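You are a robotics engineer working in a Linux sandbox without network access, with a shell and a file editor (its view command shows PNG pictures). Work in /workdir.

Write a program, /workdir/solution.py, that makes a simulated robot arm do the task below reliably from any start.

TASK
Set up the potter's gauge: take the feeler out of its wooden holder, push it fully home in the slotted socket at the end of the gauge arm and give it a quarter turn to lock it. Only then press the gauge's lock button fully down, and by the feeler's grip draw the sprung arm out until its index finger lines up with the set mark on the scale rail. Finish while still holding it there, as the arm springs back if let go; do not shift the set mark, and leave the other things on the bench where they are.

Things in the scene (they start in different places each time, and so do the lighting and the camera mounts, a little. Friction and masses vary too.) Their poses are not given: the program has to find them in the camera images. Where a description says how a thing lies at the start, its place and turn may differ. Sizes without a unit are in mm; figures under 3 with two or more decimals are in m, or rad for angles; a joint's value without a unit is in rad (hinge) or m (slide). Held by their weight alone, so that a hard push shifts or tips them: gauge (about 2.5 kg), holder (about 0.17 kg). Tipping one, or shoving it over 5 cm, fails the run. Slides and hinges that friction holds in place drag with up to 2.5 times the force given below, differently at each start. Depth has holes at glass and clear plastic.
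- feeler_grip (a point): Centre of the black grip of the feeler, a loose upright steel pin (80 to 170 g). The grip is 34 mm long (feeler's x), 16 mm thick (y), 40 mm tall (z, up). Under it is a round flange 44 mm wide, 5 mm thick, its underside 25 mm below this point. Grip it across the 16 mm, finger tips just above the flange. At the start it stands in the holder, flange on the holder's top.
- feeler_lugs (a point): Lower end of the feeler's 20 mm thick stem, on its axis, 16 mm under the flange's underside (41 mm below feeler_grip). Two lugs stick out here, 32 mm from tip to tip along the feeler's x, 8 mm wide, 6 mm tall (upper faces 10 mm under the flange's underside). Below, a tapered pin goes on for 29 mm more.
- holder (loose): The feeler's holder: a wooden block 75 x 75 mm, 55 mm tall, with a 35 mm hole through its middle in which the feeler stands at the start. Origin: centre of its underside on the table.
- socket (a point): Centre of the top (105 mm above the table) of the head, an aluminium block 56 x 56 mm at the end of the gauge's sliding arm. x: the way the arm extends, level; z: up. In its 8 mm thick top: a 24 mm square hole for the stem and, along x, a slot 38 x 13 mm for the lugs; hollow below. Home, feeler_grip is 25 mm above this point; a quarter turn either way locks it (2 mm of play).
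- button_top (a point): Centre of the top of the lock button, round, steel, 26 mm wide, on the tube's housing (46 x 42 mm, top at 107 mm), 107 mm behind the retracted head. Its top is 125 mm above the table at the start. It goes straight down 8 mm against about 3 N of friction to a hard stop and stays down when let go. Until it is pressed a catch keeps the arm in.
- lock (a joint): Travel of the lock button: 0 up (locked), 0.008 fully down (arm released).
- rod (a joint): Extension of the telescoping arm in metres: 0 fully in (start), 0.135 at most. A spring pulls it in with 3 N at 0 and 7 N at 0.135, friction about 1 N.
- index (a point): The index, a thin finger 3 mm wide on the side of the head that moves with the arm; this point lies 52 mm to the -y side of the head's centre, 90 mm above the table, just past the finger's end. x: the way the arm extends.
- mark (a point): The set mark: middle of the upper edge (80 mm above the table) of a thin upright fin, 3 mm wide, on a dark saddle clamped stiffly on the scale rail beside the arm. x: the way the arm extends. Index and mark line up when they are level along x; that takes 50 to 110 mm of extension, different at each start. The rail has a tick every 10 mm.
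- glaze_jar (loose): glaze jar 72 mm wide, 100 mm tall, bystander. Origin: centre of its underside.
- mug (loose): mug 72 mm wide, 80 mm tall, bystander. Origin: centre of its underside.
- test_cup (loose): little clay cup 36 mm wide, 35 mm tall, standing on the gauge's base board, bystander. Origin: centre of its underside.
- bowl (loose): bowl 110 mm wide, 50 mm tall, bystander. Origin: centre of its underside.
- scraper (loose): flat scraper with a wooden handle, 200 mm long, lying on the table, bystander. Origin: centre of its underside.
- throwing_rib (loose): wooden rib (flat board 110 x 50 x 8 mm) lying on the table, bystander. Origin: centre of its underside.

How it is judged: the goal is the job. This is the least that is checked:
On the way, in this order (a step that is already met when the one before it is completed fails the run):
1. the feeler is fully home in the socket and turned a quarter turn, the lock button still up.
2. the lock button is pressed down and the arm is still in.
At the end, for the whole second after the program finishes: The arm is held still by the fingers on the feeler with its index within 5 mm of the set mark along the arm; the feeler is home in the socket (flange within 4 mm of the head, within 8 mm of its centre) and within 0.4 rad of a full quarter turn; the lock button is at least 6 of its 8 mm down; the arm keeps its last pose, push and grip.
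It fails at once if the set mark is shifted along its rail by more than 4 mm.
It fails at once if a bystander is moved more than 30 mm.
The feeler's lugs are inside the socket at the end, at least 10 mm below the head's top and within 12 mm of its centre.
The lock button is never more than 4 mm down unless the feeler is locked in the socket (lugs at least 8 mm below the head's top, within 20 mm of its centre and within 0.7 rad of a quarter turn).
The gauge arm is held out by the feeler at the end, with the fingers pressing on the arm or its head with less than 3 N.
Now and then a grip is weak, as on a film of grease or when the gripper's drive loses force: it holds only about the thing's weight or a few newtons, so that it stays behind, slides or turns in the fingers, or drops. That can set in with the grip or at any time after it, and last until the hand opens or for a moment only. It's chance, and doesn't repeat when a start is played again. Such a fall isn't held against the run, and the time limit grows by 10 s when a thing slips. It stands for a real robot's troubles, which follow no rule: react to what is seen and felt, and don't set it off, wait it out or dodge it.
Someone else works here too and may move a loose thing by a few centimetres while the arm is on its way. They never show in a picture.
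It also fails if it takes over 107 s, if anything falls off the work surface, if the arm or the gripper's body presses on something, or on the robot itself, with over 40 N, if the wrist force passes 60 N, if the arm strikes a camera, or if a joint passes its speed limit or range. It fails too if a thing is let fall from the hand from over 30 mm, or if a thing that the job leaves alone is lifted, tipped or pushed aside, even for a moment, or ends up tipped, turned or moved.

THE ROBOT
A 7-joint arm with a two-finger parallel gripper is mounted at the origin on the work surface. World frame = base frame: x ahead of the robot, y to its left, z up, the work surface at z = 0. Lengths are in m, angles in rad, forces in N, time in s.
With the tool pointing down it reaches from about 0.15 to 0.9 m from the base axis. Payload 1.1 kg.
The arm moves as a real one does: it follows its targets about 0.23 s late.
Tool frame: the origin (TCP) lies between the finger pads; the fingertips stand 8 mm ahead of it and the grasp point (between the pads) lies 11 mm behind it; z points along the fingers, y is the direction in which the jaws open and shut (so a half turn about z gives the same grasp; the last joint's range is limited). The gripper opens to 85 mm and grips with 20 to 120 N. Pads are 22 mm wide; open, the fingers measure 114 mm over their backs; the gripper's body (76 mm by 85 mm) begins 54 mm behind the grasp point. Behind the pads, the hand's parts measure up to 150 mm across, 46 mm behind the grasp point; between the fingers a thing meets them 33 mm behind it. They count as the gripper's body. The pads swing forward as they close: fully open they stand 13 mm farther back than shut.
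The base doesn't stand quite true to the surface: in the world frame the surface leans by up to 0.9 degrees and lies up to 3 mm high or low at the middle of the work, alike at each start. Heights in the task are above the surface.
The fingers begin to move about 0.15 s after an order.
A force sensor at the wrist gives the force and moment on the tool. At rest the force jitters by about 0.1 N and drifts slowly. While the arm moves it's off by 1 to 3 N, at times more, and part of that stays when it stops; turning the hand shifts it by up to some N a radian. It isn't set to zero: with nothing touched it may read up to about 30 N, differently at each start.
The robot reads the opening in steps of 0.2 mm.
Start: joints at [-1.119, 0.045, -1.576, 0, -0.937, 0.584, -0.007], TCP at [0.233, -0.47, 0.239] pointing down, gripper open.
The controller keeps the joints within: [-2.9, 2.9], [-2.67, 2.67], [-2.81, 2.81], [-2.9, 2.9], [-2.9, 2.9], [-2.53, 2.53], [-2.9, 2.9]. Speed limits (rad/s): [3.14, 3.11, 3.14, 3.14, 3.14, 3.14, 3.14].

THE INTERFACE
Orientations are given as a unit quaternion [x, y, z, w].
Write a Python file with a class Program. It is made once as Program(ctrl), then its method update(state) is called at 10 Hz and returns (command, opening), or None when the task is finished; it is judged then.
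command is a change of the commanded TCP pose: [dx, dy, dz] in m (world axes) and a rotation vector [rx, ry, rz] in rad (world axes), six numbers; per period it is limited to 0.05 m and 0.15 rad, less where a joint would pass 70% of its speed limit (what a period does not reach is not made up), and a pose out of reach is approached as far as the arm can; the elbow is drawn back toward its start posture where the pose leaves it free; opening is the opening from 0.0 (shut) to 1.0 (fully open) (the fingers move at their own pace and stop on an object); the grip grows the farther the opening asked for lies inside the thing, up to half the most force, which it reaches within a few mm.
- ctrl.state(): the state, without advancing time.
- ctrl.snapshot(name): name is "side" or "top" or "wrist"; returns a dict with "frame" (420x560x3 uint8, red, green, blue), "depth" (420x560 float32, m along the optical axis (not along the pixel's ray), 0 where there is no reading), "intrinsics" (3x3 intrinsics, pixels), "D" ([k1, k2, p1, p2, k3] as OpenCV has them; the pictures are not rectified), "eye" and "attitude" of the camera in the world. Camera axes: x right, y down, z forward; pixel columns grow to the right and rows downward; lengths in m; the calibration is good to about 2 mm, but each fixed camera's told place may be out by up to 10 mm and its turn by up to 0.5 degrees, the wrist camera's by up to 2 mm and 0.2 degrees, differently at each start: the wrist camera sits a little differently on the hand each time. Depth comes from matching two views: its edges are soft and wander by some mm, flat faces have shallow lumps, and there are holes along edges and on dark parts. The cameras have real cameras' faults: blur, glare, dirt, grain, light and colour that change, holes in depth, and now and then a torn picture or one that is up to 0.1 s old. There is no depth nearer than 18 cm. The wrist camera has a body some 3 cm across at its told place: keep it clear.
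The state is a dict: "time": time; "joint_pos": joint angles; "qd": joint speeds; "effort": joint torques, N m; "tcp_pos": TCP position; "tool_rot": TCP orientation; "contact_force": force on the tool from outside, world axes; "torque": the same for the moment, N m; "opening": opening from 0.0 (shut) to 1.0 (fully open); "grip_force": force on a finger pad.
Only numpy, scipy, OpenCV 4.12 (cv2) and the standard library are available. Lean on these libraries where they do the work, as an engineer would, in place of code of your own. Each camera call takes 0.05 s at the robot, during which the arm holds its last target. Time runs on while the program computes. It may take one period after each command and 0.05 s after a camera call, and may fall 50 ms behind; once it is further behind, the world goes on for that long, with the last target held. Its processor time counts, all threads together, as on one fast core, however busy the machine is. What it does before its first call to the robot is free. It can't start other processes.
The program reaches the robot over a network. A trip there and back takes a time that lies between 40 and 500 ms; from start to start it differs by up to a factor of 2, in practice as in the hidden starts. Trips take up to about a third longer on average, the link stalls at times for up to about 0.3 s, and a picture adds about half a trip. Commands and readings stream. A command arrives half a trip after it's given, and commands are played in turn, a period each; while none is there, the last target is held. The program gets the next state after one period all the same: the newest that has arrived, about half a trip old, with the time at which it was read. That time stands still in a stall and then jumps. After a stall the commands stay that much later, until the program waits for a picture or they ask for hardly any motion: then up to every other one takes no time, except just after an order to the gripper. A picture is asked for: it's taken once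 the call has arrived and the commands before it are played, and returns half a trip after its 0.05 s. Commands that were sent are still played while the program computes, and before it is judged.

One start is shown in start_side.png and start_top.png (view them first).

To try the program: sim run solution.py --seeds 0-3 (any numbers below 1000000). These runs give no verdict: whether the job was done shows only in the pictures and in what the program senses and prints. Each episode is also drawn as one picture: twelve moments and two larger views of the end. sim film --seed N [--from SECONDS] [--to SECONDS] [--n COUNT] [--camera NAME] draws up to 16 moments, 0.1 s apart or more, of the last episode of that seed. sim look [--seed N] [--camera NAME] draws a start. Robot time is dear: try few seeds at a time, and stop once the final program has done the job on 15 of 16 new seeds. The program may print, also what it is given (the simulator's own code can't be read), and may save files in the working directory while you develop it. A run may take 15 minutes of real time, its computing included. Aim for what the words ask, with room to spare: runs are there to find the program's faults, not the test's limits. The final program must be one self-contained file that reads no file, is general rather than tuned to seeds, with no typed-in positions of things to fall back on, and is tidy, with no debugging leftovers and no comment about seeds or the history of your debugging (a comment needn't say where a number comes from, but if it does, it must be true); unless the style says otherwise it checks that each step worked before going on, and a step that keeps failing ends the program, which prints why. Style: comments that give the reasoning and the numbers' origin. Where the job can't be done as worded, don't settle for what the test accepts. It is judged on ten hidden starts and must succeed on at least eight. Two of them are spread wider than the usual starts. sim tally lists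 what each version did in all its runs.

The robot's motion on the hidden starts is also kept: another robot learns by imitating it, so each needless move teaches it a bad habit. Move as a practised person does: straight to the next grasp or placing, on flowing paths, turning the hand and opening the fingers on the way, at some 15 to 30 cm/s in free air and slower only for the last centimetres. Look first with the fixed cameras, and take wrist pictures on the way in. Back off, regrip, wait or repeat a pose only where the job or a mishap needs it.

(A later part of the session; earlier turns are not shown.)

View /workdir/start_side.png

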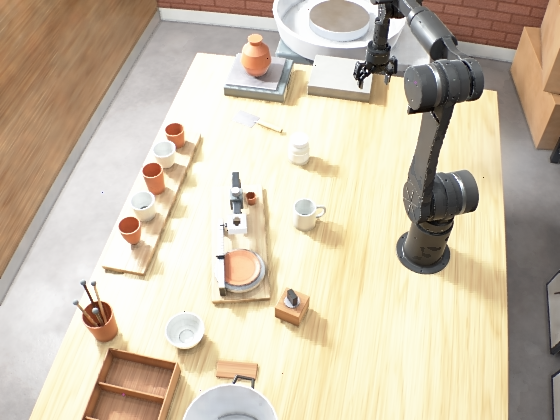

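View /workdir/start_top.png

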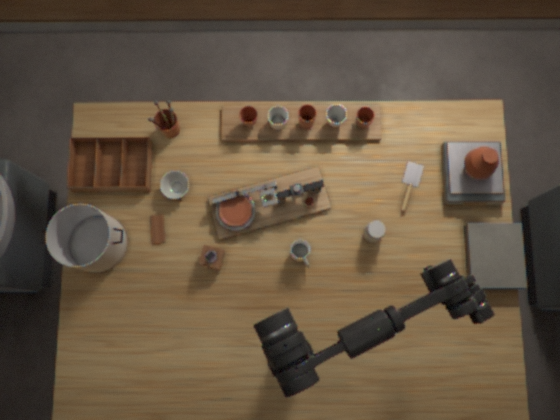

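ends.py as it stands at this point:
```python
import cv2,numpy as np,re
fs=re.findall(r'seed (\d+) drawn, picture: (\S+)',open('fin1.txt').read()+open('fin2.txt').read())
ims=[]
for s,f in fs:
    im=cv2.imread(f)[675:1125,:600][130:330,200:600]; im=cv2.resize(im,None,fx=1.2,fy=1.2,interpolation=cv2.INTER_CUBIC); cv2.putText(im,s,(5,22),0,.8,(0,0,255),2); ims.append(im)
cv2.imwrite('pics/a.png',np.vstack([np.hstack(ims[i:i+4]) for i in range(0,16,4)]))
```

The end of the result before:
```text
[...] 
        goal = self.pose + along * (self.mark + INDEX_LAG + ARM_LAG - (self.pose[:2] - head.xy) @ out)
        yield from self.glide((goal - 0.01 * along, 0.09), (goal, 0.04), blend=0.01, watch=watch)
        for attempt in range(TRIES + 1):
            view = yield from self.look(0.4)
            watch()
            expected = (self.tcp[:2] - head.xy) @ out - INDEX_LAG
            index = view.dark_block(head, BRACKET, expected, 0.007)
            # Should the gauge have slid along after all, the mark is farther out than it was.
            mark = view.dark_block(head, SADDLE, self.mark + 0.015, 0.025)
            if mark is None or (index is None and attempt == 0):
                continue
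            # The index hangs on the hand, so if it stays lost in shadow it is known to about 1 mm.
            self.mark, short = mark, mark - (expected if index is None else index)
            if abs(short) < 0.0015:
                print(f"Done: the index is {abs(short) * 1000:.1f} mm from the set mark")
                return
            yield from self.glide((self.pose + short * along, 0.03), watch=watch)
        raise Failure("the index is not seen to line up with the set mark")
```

```bash
cd /workdir && sim run solution.py --seeds 208-215 2>&1 | tee fin2.txt | tail -120; python3 ends.py; sim tally | tail -30
```

View /workdir/pics/a.png

```text
seed 208: ran (25.95 s, 0.46 s of it while the program computed)
  peaks (forces smoothed over 0.04 s; joint_speed as a share of its limit): {'wrist_N': 20.03, 'joint_speed': 0.37}
  printed:
    Done: the index is 0.5 mm from the set mark
seed 209: ran (22.71 s, 0.51 s of it while the program computed)
  peaks (forces smoothed over 0.04 s; joint_speed as a share of its limit): {'wrist_N': 19.37, 'joint_speed': 0.37}
  printed:
    Done: the index is 1.2 mm from the set mark
seed 210: ran (24.43 s, 0.46 s of it while the program computed)
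  peaks (forces smoothed over 0.04 s; joint_speed as a share of its limit): {'wrist_N': 18.04, 'joint_speed': 0.37}
  printed:
    Done: the index is 1.0 mm from the set mark
seed 211: ran (25.02 s, 0.4 s of it while the program computed)
  peaks (forces smoothed over 0.04 s; joint_speed as a share of its limit): {'wrist_N': 20.27, 'joint_speed': 0.37}
  printed:
    Done: the index is 1.0 mm from the set mark
seed 212: ran (30.16 s, 0.53 s of it while the program computed)
  peaks (forces smoothed over 0.04 s; joint_speed as a share of its limit): {'wrist_N': 21.53, 'joint_speed': 0.37}
  printed:
    Done: the index is 0.2 mm from the set mark
seed 213: ran (23.87 s, 0.62 s of it while the program computed)
  peaks (forces smoothed over 0.04 s; joint_speed as a share of its limit): {'wrist_N': 19.1, 'joint_speed': 0.37}
  printed:
    Done: the index is 0.7 mm from the set mark
seed 214: ran (25.34 s, 0.67 s of it while the program computed)
  peaks (forces smoothed over 0.04 s; joint_speed as a share of its limit): {'wrist_N': 16.73, 'joint_speed': 0.37}
  printed:
    Done: the index is 0.2 mm from the set mark
seed 215: ran (23.93 s, 0.53 s of it while the program computed)
  peaks (forces smoothed over 0.04 s; joint_speed as a share of its limit): {'wrist_N': 19.61, 'joint_speed': 0.37}
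  printed:
    Done: the index is 1.2 mm from the set mark
seed 208 drawn, picture: /workdir/pics/film_113_208.png
seed 209 drawn, picture: /workdir/pics/film_113_209.png
seed 210 drawn, picture: /workdir/pics/film_113_210.png
seed 211 drawn, picture: /workdir/pics/film_113_211.png
seed 212 drawn, picture: /workdir/pics/film_113_212.png
seed 213 drawn, picture: /workdir/pics/film_113_213.png
seed 214 drawn, picture: /workdir/pics/film_113_214.png
seed 215 drawn, picture: /workdir/pics/film_113_215.png
8 run
versions 1-8: 48 runs
version 9, dev.py: 4 runs, on seeds 9-12; peak wrist force 29 N, highest fall 136 mm, largest shift of a thing to be left alone 10 mm
version 10, dev.py: 4 runs, on seeds 20-23; peak wrist force 53 N, highest fall 37 mm, largest shift of a thing to be left alone 25 mm
version 11, dev.py: 4 runs, on seeds 24-27; peak wrist force 30 N, highest fall 0 mm, largest shift of a thing to be left alone 1 mm
version 12, dev.py: 4 runs, on seeds 20-23; peak wrist force 20 N, highest fall 36 mm, largest shift of a thing to be left alone 1 mm
version 13, dev.py: 4 runs, on seeds 28-31; peak wrist force 20 N, highest fall 0 mm, largest shift of a thing to be left alone 2 mm
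version 14, solution.py: 16 runs, on seeds 100-115; peak wrist force 21 N, highest fall 1 mm, largest shift of a thing to be left alone 17 mm
version 15, dev.py: 1 runs, on seeds 111; peak wrist force 18 N, highest fall 0 mm, largest shift of a thing to be left alone 1 mm
version 16, dev.py: 1 runs, on seeds 111; peak wrist force 22 N, highest fall 0 mm, largest shift of a thing to be left alone 1 mm
version 17, dev.py: 1 runs, on seeds 111; peak wrist force 18 N, highest fall 0 mm, largest shift of a thing to be left alone 22 mm
version 18, dev.py: 4 runs, on seeds 116-119; peak wrist force 21 N, highest fall 0 mm, largest shift of a thing to be left alone 1 mm
version 19, dev.py: 6 runs, on seeds 32-37; peak wrist force 21 N, highest fall 138 mm, largest shift of a thing to be left alone 89 mm
version 20, solution.py as it stands: 16 runs, on seeds 200-215; peak wrist force 23 N, highest fall 0 mm, largest shift of a thing to be left alone 2 mm
```

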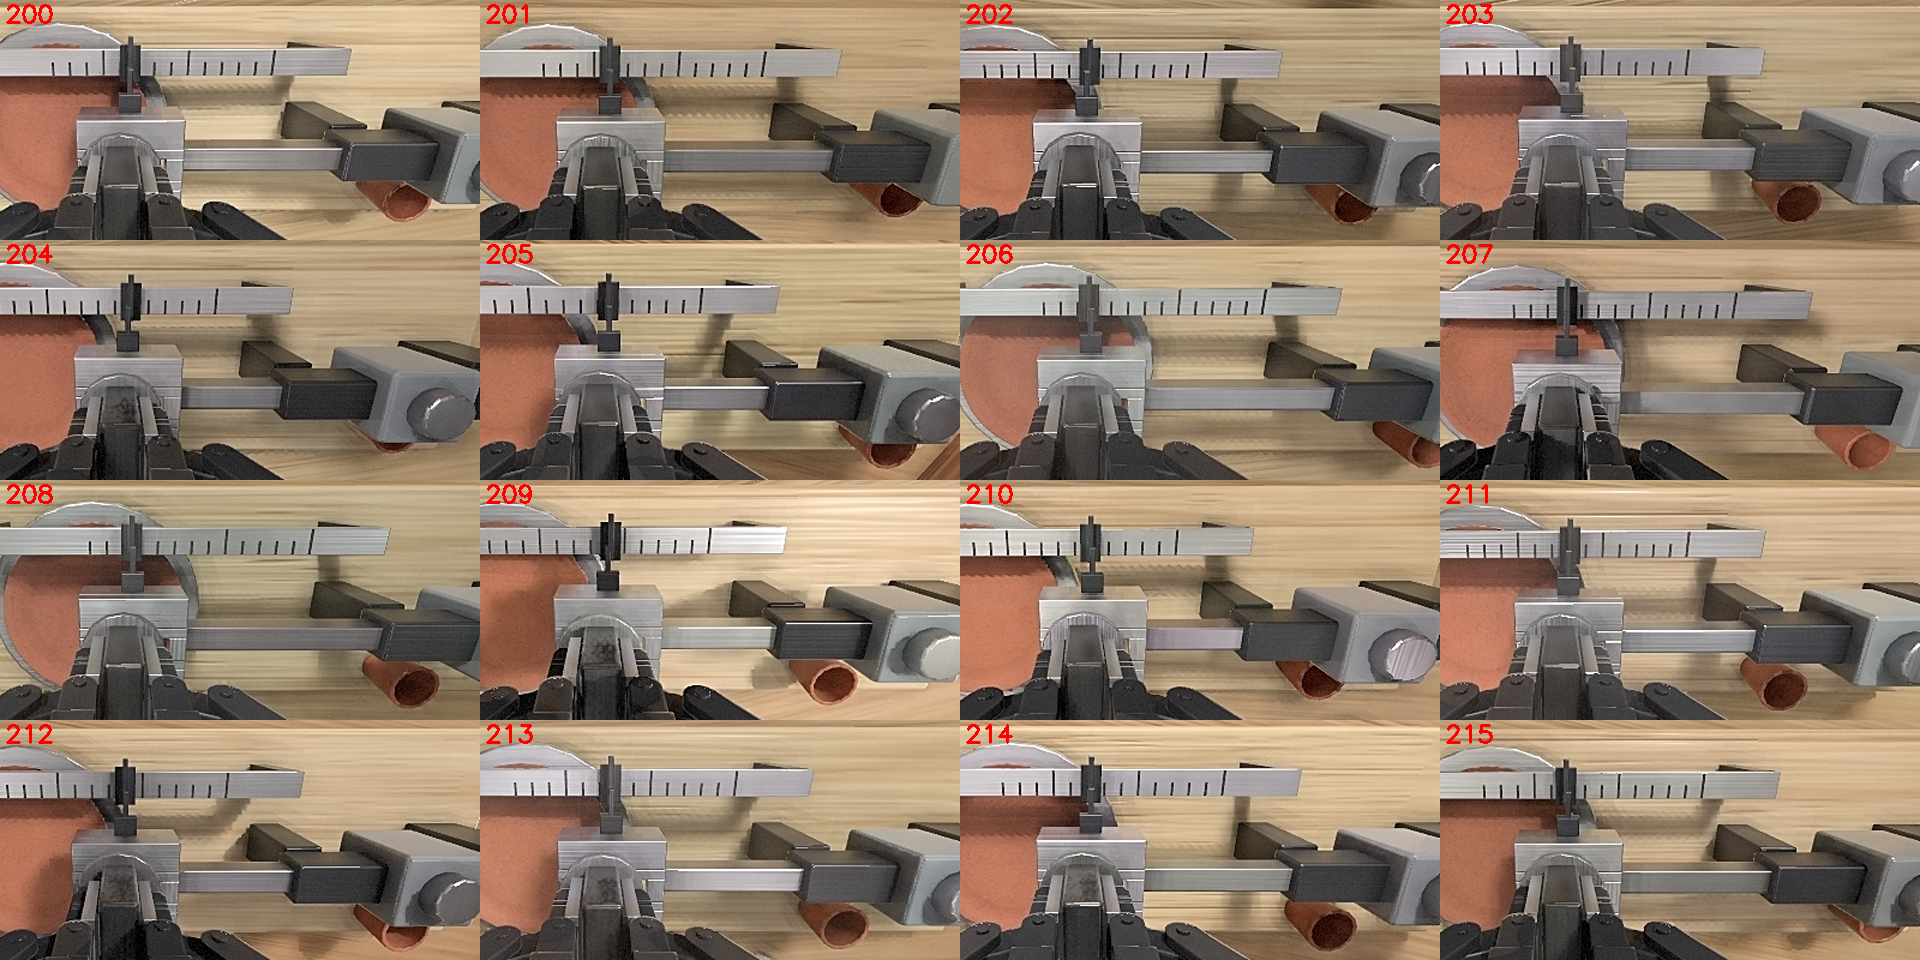

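View /workdir/pics/film_113_212.png

```bash
cd /workdir && grep -nE "seed|open\(['\"]|pickle|imwrite|debug|TODO|print\(" solution.py; wc -l solution.py; sed -n 354,790p solution.py
```

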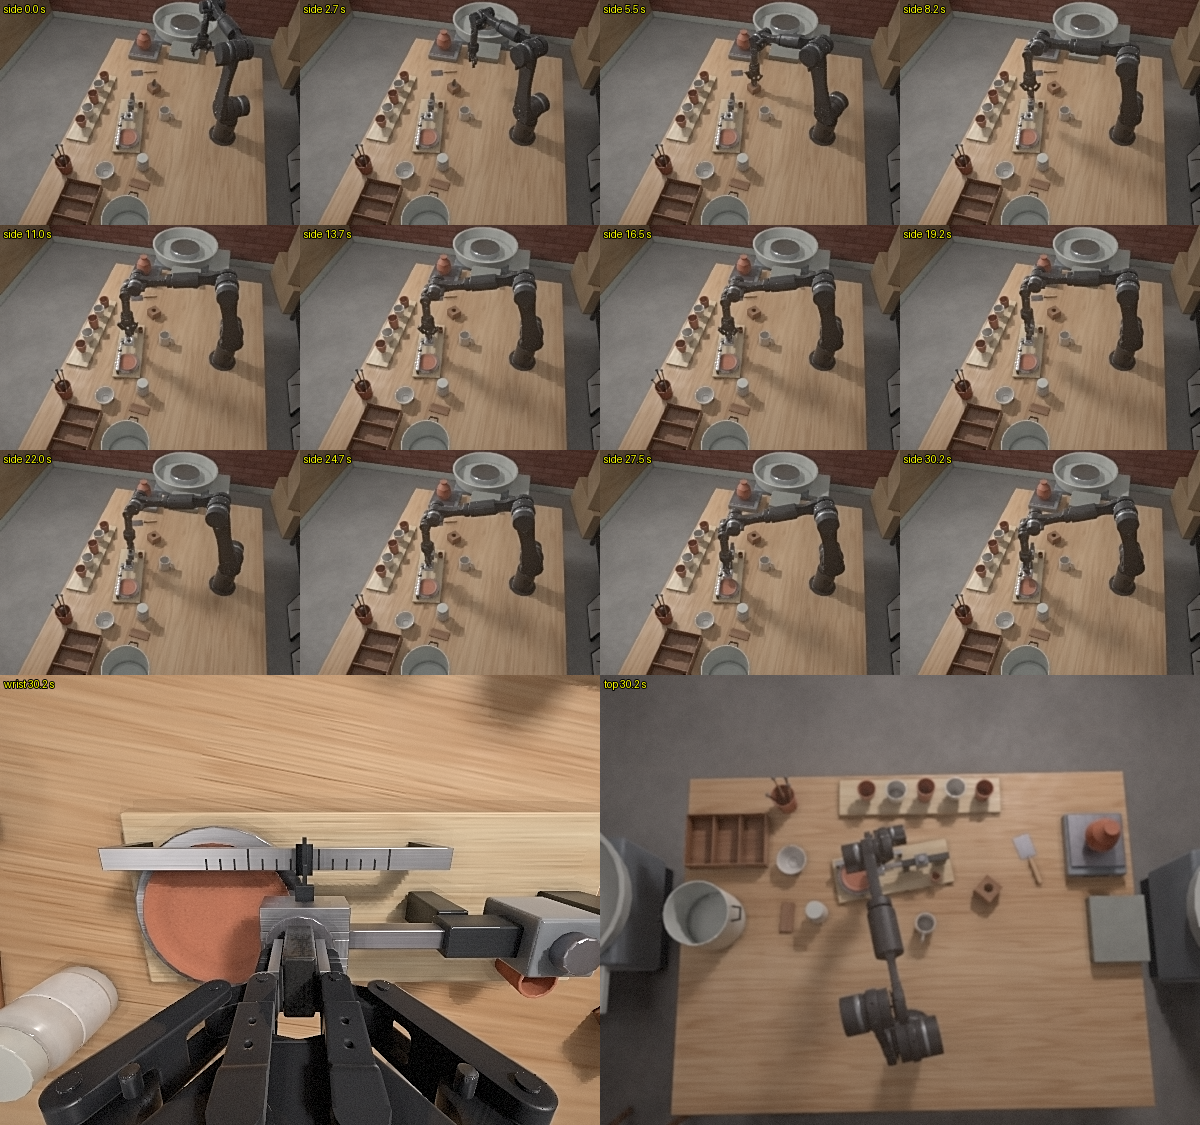

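```text
501:            print("Gave up:", why)
693:                print("Recovering:", what)
866:                    print("Recovering:", again)
966:                print("Recovering:", what)
1011:                print("Recovering:", what)
1048:                print(f"Done: the index is {abs(short) * 1000:.1f} mm from the set mark")
1051 solution.py
        cell = 0.003
        area, model = xy + grid(reach, cell), grid(0.078, cell)
        index = np.round((self.cloud[:, :2] - area[0, 0]) / cell).astype(int)
        within = ((index >= 0) & (index < len(area))).all(1)
        heights = np.full(area.shape[:2], -1.0)
        np.maximum.at(heights, tuple(index[within].T), self.cloud[within, 2])
        known = (heights > -0.01).astype(float)
        heights *= known

        # Match its shape from above. The variance of the height differences is the measure, as
        # that is the same whether it lies on the bench, on the board or on the plate.
        levels = np.arange(0.0, 0.055, 0.002)
        column = np.zeros(model.shape[:2] + (len(levels), 3))
        column[..., :2], column[..., 2] = model[:, :, None], levels - REST_HEIGHT
        fits = []
        for yaw in np.radians(np.arange(0, 360, 12)):
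            shape = ((feeler_solid(column @ lying(yaw).as_matrix()) < 0.001) * levels).max(-1)
            solid = (shape > 0).astype(np.uint8)
            around = cv2.dilate(solid, np.ones((7, 7))) - cv2.dilate(solid, np.ones((3, 3)))
            mask = cv2.erode(solid, np.ones((3, 3))) + 0.2 * around  # its soft edge is left out

            def total(image, kernel):
                return cv2.filter2D(image, -1, kernel * mask, borderType=cv2.BORDER_CONSTANT)

            count = np.maximum(total(known, 1.0), 1e-6)
            support = (total(heights, 1.0) - total(known, shape)) / count
            square = (total(heights ** 2, 1.0) - 2 * total(heights, shape) + total(known, shape ** 2)) / count
            spread = np.where((count > 0.7 * mask.sum()) & (support > -0.005), square - support ** 2, np.inf)
            spot = np.unravel_index(spread.argmin(), spread.shape)
            fits.append((spread[spot], np.r_[area[spot], support[spot] + REST_HEIGHT, yaw, REST_TILT, 0.0]))
        spread, pose = min(fits, key=lambda fit: fit[0])
        if spread > 0.007 ** 2:
            return None

        # Then let the solid settle into the points around it, in all six freedoms.
        def distance(v, p):
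            return feeler_solid((p - v[:3]) @ lying(*v[3:]).as_matrix())

        p = self.cloud[(disc(self.cloud[:, :2] - pose[:2], 0.085) < 0) & (self.cloud[:, 2] > pose[2] - 0.008)]
        for margin in (0.006, 0.003):
            near = p[distance(pose, p) < margin]
            if len(near) < 200:
                return None
            pose = least_squares(distance, pose, args=(near,), loss="cauchy", f_scale=0.001,
                                 x_scale=[1, 1, 1, 30, 30, 60], max_nfev=25).x
        if np.median(abs(distance(pose, near))) > 0.001 or abs(pose[5]) > 0.35:
            return None
        return pose[:3], pose[3], pose[4]


def survey(shot):
    """The gauge's head and the holder from a fixed camera; a score is the rms height error.

    The holder's yaw is that of the feeler's grip, good to some 20 degrees.
    """
    view = View(shot, Bench())
    p = Bench(view.table(0.006)).local(view.cloud)
    p = p[(p[:, 2] > -0.03) & (p[:, 2] < 0.2)]  # drop the floor and the robot
    cell = 0.005
    edges = np.arange(0.0, 1.05, cell), np.arange(-0.75, 0.75, cell)
    total, count = (cv2.GaussianBlur(np.histogram2d(p[:, 0], p[:, 1], edges, weights=w)[0], (0, 0), 0.8)
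                    for w in (p[:, 2], None))
    heights = (total / np.maximum(count, 1e-3)).astype(np.float32)

    def match(shape, half, outline, degrees):
        model = grid(half, cell)
        fits = []
        for yaw in np.radians(degrees):
            q = model @ rot2(yaw)
            mask = (outline(q) < 0).astype(np.float32)
            error = cv2.matchTemplate(heights, cv2.GaussianBlur(shape(q), (0, 0), 1.0), cv2.TM_SQDIFF, mask=mask)
            least, _, (j, i), _ = cv2.minMaxLoc(error)
            xy = np.array([edges[0][i], edges[1][j]]) + len(model) * cell / 2
            fits.append(Face(xy, 0.0, yaw, np.sqrt(max(least, 0.0) / mask.sum())))
        return min(fits, key=lambda fit: fit.score)

    def gauge(degrees):
        return match(gauge_heights, 0.245, lambda q: box(q, 0.225, 0.09), degrees)

    head = gauge(np.degrees(gauge(np.arange(-90, 270, 10)).yaw) + np.arange(-6, 7, 2))
    holder = match(holder_heights, 0.06, lambda q: disc(q, 0.06), np.arange(0, 90, 15))
    grip = p[(disc(p[:, :2] - holder.xy, 0.028) < 0) & (p[:, 2] > 0.07)]
    holder.yaw = 0.0
    if len(grip) > 10:
        axes = np.linalg.eigh(np.cov(grip[:, :2].T, aweights=grip[:, 2] - 0.07))[1]
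        holder.yaw = nearest(bearing(axes[:, 1]), 0.0)
    return head, holder


# ------------------------------------------------------------------------------------ motion

def plan(corners, speeds, blend, end_speed, accel):
    """One pose per period along a polyline with rounded corners, at a speed for each leg.

    Turning counts as travel (0.22 m per radian of yaw), so that the hand turns on the way and,
    at FAST, stays under the 0.15 rad allowed per period.
    """
    scale = np.array([1, 1, 1, 0.22, 0.35])
    c = np.array(corners) * scale
    line, limit = [c[0]], [speeds[0]]
    u = np.linspace(0, 1, 9)[:, None]
    for k in range(1, len(c) - 1):
        a, b = (c[k] + leg * min(blend / max(np.linalg.norm(leg), 1e-6), 0.5)
                for leg in (c[k - 1] - c[k], c[k + 1] - c[k]))
        line += list((1 - u) ** 2 * a + 2 * u * (1 - u) * c[k] + u ** 2 * b)
        limit += [speeds[k - 1]] * 4 + [min(speeds[k - 1:k + 1])] + [speeds[k]] * 4
    line, limit = np.array(line + [c[-1]]), limit + [speeds[-1]]
    arc = np.r_[0, np.cumsum(np.linalg.norm(np.diff(line, axis=0), axis=1))]
    s = np.linspace(0, arc[-1] + 1e-6, 200)
    v = np.interp(s, arc, limit)
    v[0], v[-1] = 0.0, end_speed
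    v = np.sqrt((v ** 2 + 2 * accel * abs(s[:, None] - s)).min(1))  # able to meet every limit
    t = np.r_[0, np.cumsum(2 * np.diff(s) / (v[1:] + v[:-1]))]
    ticks = np.interp(np.linspace(0, t[-1], int(np.ceil(t[-1] / DT)) + 1)[1:], t, s)
    return np.stack([np.interp(ticks, arc, x) for x in line.T], 1) / scale


def comply(force):
    """One period's step that gives way to a force, ignoring the sensor's 2.5 N or so of error.

    The arm was measured at 5 to 6 N/mm and answers 0.6 s late, so the gain has to be low.
    """
    size = np.linalg.norm(force)
    return force / max(size, 1e-6) * np.clip(size - 2.5, 0, 8) * 4e-5


class Arm:
    """Runs the generator `job`, turning the `pose` and finger `gap` it sets into commands."""

    def __init__(self, ctrl):
        self.ctrl = ctrl
        self.bench, self.levelled = Bench(), False
        self.gap = STROKE
        self.script = None

    def update(self, state):
        self.state = state
        if self.script is None:
            self.sent_pos = np.array(state["tcp_pos"])
            self.sent_rot = Rotation.from_quat(state["tool_rot"])
            self.pose = np.r_[self.sent_pos, bearing(self.sent_rot.apply([1, 0, 0])), 0.0]
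            self.script = self.job()
        try:
            next(self.script)
        except StopIteration:
            return None
        except (Failure, Mishap) as why:
            print("Gave up:", why)
            return None
        pos = self.bench.world(self.pose[:3])
        rot = self.bench.rot * attitude(*self.pose[3:])
        command = np.r_[pos - self.sent_pos, (rot * self.sent_rot.inv()).as_rotvec()]
        self.sent_pos, self.sent_rot = pos, rot
        return command, self.gap / STROKE

    @property
    def tcp(self):
        return self.bench.local(np.array(self.state["tcp_pos"]))

    @property
    def width(self):
        return self.state["opening"] * STROKE

    @property
    def holding(self):
        return self.gap == 0 and self.width > 0.010

    @property
    def firm(self):
        return self.state["grip_force"] > FIRM

    @property
    def force(self):
        """Force on the tool since `tare`, which is called anew shortly before each contact."""
        return np.array(self.state["contact_force"]) - self.zero

    def tare(self):
        self.zero = np.array(self.state["contact_force"])

    def raised(self, z):
        return np.r_[self.pose[:2], z, self.pose[3:]]

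    def hold(self, seconds):
        for _ in range(round(seconds / DT)):
            yield

    def wait(self, done, seconds):
        for _ in range(round(seconds / DT)):
            if done():
                break
            yield

    def glide(self, *legs, blend=0.04, end_speed=0.0, accel=0.7, watch=None):
        """Flow through (pose, speed) legs. `watch` runs each period and may add to `give`."""
        poses, speeds = zip(*legs)
        self.give = np.zeros(5)
        for pose in plan([self.pose, *poses], speeds, blend, end_speed, accel):
            if watch:
                watch()
            self.pose = pose + self.give
            yield

    def arrive(self):
        """Wait for the arm to reach its target, and go on from where it is if it stays short.

        Commands are steps, and one cut short by a joint's limit is never made up.
        """
        def there():
            turn = (Rotation.from_quat(self.state["tool_rot"]) * self.sent_rot.inv()).magnitude()
            return turn < 0.015 and np.linalg.norm(self.tcp - self.pose[:3]) < 0.004

        yield from self.wait(there, 1.5)
        if not there():
            goal = self.pose.copy()
            self.sent_pos = np.array(self.state["tcp_pos"])
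            self.sent_rot = Rotation.from_quat(self.state["tool_rot"])
            r = (self.bench.rot.inv() * self.sent_rot).as_matrix()
            yaw = nearest(bearing(r[:, 0]), goal[3], 2 * np.pi)
            self.pose = np.r_[self.tcp, yaw, np.arcsin(-r[2, 0])]
            yield from self.glide((goal, 0.1))
            yield from self.wait(there, 1.5)
            if not there():
                raise Failure("the arm cannot reach the pose that is needed")

    def press(self, expected, limit, force, watch=None):
        """Go straight down until `force` is felt (True) or the height `limit` is reached (False).

        Past the height where contact is expected, it goes on at only 4 mm/s. The target never
        leads a halted arm by over 8 mm, which keeps the force under 50 N however late the
        readings are. Leaves in `last_free` the lowest height at which nothing was felt.
        """
        self.last_free, before = self.tcp[2], np.inf
        while self.force[2] < force:
            if watch:
                watch()
            z = self.tcp[2]
            if self.pose[2] <= limit + 1e-6 and z < limit + 0.003:
                return False
            if self.force[2] < 1.5:
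                self.last_free = z
            # An arm still coming down from a faster move trails its target by half a second more.
            lead = 0.008 + 0.5 * np.clip((before - z) / DT - CREEP, 0, 0.1)
            step = np.clip(self.pose[2] - expected, 0.004 * DT, CREEP * DT)
            self.pose[2] -= np.clip(self.pose[2] - max(z - lead, limit), 0, step)
            if self.holding:
                self.pose[:2] += comply(self.force[:2])
            before = z
            yield
        self.pose[2] = self.tcp[2]  # take the load off at once
        return True

    def open(self, gap):
        self.gap = gap
        yield from self.wait(lambda: self.width > gap - 0.012, 1.5)

    def close(self, width):
        """Close on something `width` wide; a grip that stays weak is opened and tried again."""
        opened = self.gap
        for _ in range(TRIES):
            self.gap = 0.0
            yield from self.wait(lambda: self.firm or self.width < 0.005, 1.6)
            if abs(self.width - width) > 0.004:
                raise Mishap("the fingers did not close on the grip")
            if self.firm:
                return
            yield from self.open(opened)
        raise Failure("the gripper has no force")

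    def look(self, settle=0.2):
        """A wrist picture, once the arm is slow enough that a picture 0.1 s old does no harm."""
        yield from self.hold(settle)
        shot = self.ctrl.snapshot("wrist")
        self.state = self.ctrl.state()
        if not self.levelled:
            self.bench, self.levelled = Bench(View(shot, Bench()).table(0.002)), True
            self.pose[:3] = self.bench.local(self.sent_pos)
        return View(shot, self.bench)


# --------------------------------------------------------------------------------------- job

class Program(Arm):

    def job(self):
        self.survey_bench()
        self.gap = WIDE
        yield from self.glide((self.lookout(self.holder.xy, 0.17, self.holder.yaw), FAST))
        grip = yield from self.find_in_holder()
        if grip is None:
            raise Failure("no feeler is to be seen in the holder")
        grip = yield from self.fit_feeler(grip)
        yield from self.set_arm(grip)

    @property
    def side(self):
        """The yaw for the locked feeler that has the camera over the rail."""
        return self.head.yaw - np.pi / 2

    @staticmethod
    def lookout(xy, z, yaw, short=0.035):
        """A pose just short of a place, so that the fingers and what they hold do not hide it."""
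        return at(xy - short * heading(yaw), z, yaw)

    def over(self, place, within=0.04):
        return np.linalg.norm(self.pose[:2] - place.xy) < within

    def survey_bench(self):
        """One picture from the top is enough, unless it is torn or the arm hides the holder."""
        heads, holders = [], []
        # Each limit lies between the scores measured for the holder and for its best look-alike.
        for camera, limit in (("top", 0.014), ("side", 0.0175), ("top", 0.014)):
            head, holder = survey(self.ctrl.snapshot(camera))
            heads.append(head)
            holders.append((holder.score / limit, holder))
            self.head = min(heads, key=lambda face: face.score)
            doubt, self.holder = min(holders, key=lambda pair: pair[0])
            if self.head.score < 0.016 and doubt < 1:
                break
        if self.head.score > 0.022:  # a doubtful holder is left for the wrist camera to judge
            raise Failure("the gauge is not to be found")
        self.head.z = HEAD_TOP
        if abs(self.side - bearing(self.head.xy)) > WRIST_RANGE:
            raise Failure("the gauge's rail faces the robot, where the camera cannot read it")

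    # The feeler: from the holder into the socket.

    def fit_feeler(self, grip):
        """Get the feeler locked in the socket, from wherever it stands, and return its grip."""
        for _ in range(TRIES + 2):
            try:
                yield from self.take(grip)
                if not self.is_home(grip):
                    yield from self.carry()
                    yield from self.insert()
                yield from self.turn()
                grip = yield from self.inspect()
                if grip is None:
                    raise Mishap("the feeler is not in the socket")
            except Mishap as what:
                print("Recovering:", what)
                grip = yield from self.recover(grip, what)
            if self.is_home(grip) and abs(nearest(grip.yaw - self.side, 0.0)) < 0.25:
                return grip
        raise Failure("the feeler could not be locked in the socket")

    def is_home(self, grip):
        return (np.linalg.norm(grip.xy - self.head.xy) < 0.012
                and abs(grip.z - self.head.z - GRIP_HEIGHT) < 0.004)

    def find_in_holder(self):
        """The grip of the feeler in the holder, which may have been moved since it was last seen."""
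        for attempt in range(3):
            view = yield from self.look()
            yaws = np.radians(np.arange(0, 90, 10))
            holder = view.face(holder_outline, 0.054, self.holder.xy, HOLDER_TOP, 0.08, yaws)
            if holder:
                self.holder = holder
                grip = view.grip_on(holder)
                if grip and grip.score > (0.3 if attempt else 0.5):
                    return grip
            if attempt == 0:  # perhaps behind the fingers: look from higher up and farther back
                yield from self.glide((self.lookout(self.holder.xy, 0.21, self.pose[3], 0.065), FAST))
        return None

    def take(self, grip):
        """Grasp the standing feeler across its 16 mm, and note where it is in the hand."""
        yaw = nearest(grip.yaw, self.pose[3])
        if abs(yaw - bearing(grip.xy)) > WRIST_RANGE:
            yaw = nearest(yaw, bearing(grip.xy))
        self.gap = OPEN
        if self.pose[2] > grip.z:
            yield from self.glide((at(grip.xy, grip.z + 0.022, yaw), 0.2),
                                  (at(grip.xy, grip.z - GRASP_DEPTH, yaw), 0.12), blend=0.025)
        self.tare()
        yield from self.close(0.016)
        # The jaws centre it across its thickness; along its length it stays where it stood.
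        self.ahead = (grip.xy - self.tcp[:2]) @ heading(yaw)
        self.flange = self.tcp[2] - (grip.z - GRIP_HEIGHT)
        proud = grip.z - GRIP_HEIGHT - (self.head if self.over(self.head) else self.holder).z
        self.shaky = proud > 0.004  # hung up on its lugs, it may have been leaning

    def check_held(self):
        if not self.holding:
            raise Mishap("the feeler slipped out of the fingers")
        self.shaky |= not self.firm

    def carry(self):
        """Straight up out of the hole, then over to the socket, lining the lugs up with the slot."""
        start = self.pose.copy()
        ends = [self.lookout(self.head.xy, CRUISE - 0.01, yaw) for yaw in (self.head.yaw, self.head.yaw - np.pi)]
        end = min(ends, key=lambda e: np.linalg.norm(e[:2] - start[:2]) + 0.03 * abs(e[3] - start[3]))

        def watch():
            self.check_held()
            # Near the holder a weak grip is mended there; farther on, the socket is the place to go.
            if not self.firm and self.over(self.holder, 0.10):
                raise WeakGrip("the grip on the feeler is weak")

        # Slow while the lugs are in the hole: they have only 1.5 mm of room.
        yield from self.glide((start + 0.012 * UP, 0.07), (self.raised(CRUISE), 0.2), (end, FAST),
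                              blend=0.07, accel=0.5, watch=watch)

    def find_head(self):
        for attempt in range(TRIES):
            view = yield from self.look(0.3)
            yaws = self.head.yaw + np.radians(np.arange(-9, 10, 3))
            head = view.face(head_outline, 0.04, self.head.xy, HEAD_TOP, 0.05, yaws, least=0.55)
            if head:
                self.head = head
                return view
            if attempt == 0:
                yield from self.glide((self.lookout(self.head.xy, CRUISE, self.pose[3], 0.065), FAST))
        raise Mishap("the socket is not to be seen")

    def insert(self):
        view = yield from self.find_head()
        self.check_held()
        drop = view.flange_drop()
        sag = drop - self.flange if drop and drop - self.flange > 0.004 else 0.0  # less is noise
        yaw = nearest(self.head.yaw, self.pose[3])
        home = at(self.head.xy - self.ahead * heading(yaw), self.head.z + self.flange + sag, yaw)
        yield from self.seat(home, sag, self.shaky or sag > 0)

    def seat(self, home, sag, careful):
        """Push the feeler home; its tapered pin steers the hand sideways by what is felt.

        The pin's tip reaches the head 45 mm above home and the lugs 16 mm above. The hand slows
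        for the lugs, or for the tip already if the feeler may sit askew in the fingers.
        """
        doubt = 0.005 if careful else 0.0
        self.tare()
        yield from self.glide((home + (0.056 + doubt) * UP, 0.15), (home + (0.052 if careful else 0.019) * UP, 0.07),
                              blend=0.015, end_speed=CREEP, watch=self.check_held)
        untried = [home[3] + quarter * np.pi / 2 for quarter in range(4)]
        while True:
            # A feeler that has slid down may slide back up before the push is felt.
            if not (yield from self.press(home[2] + doubt, home[2] - sag - 0.010, 4.5, self.check_held)):
```

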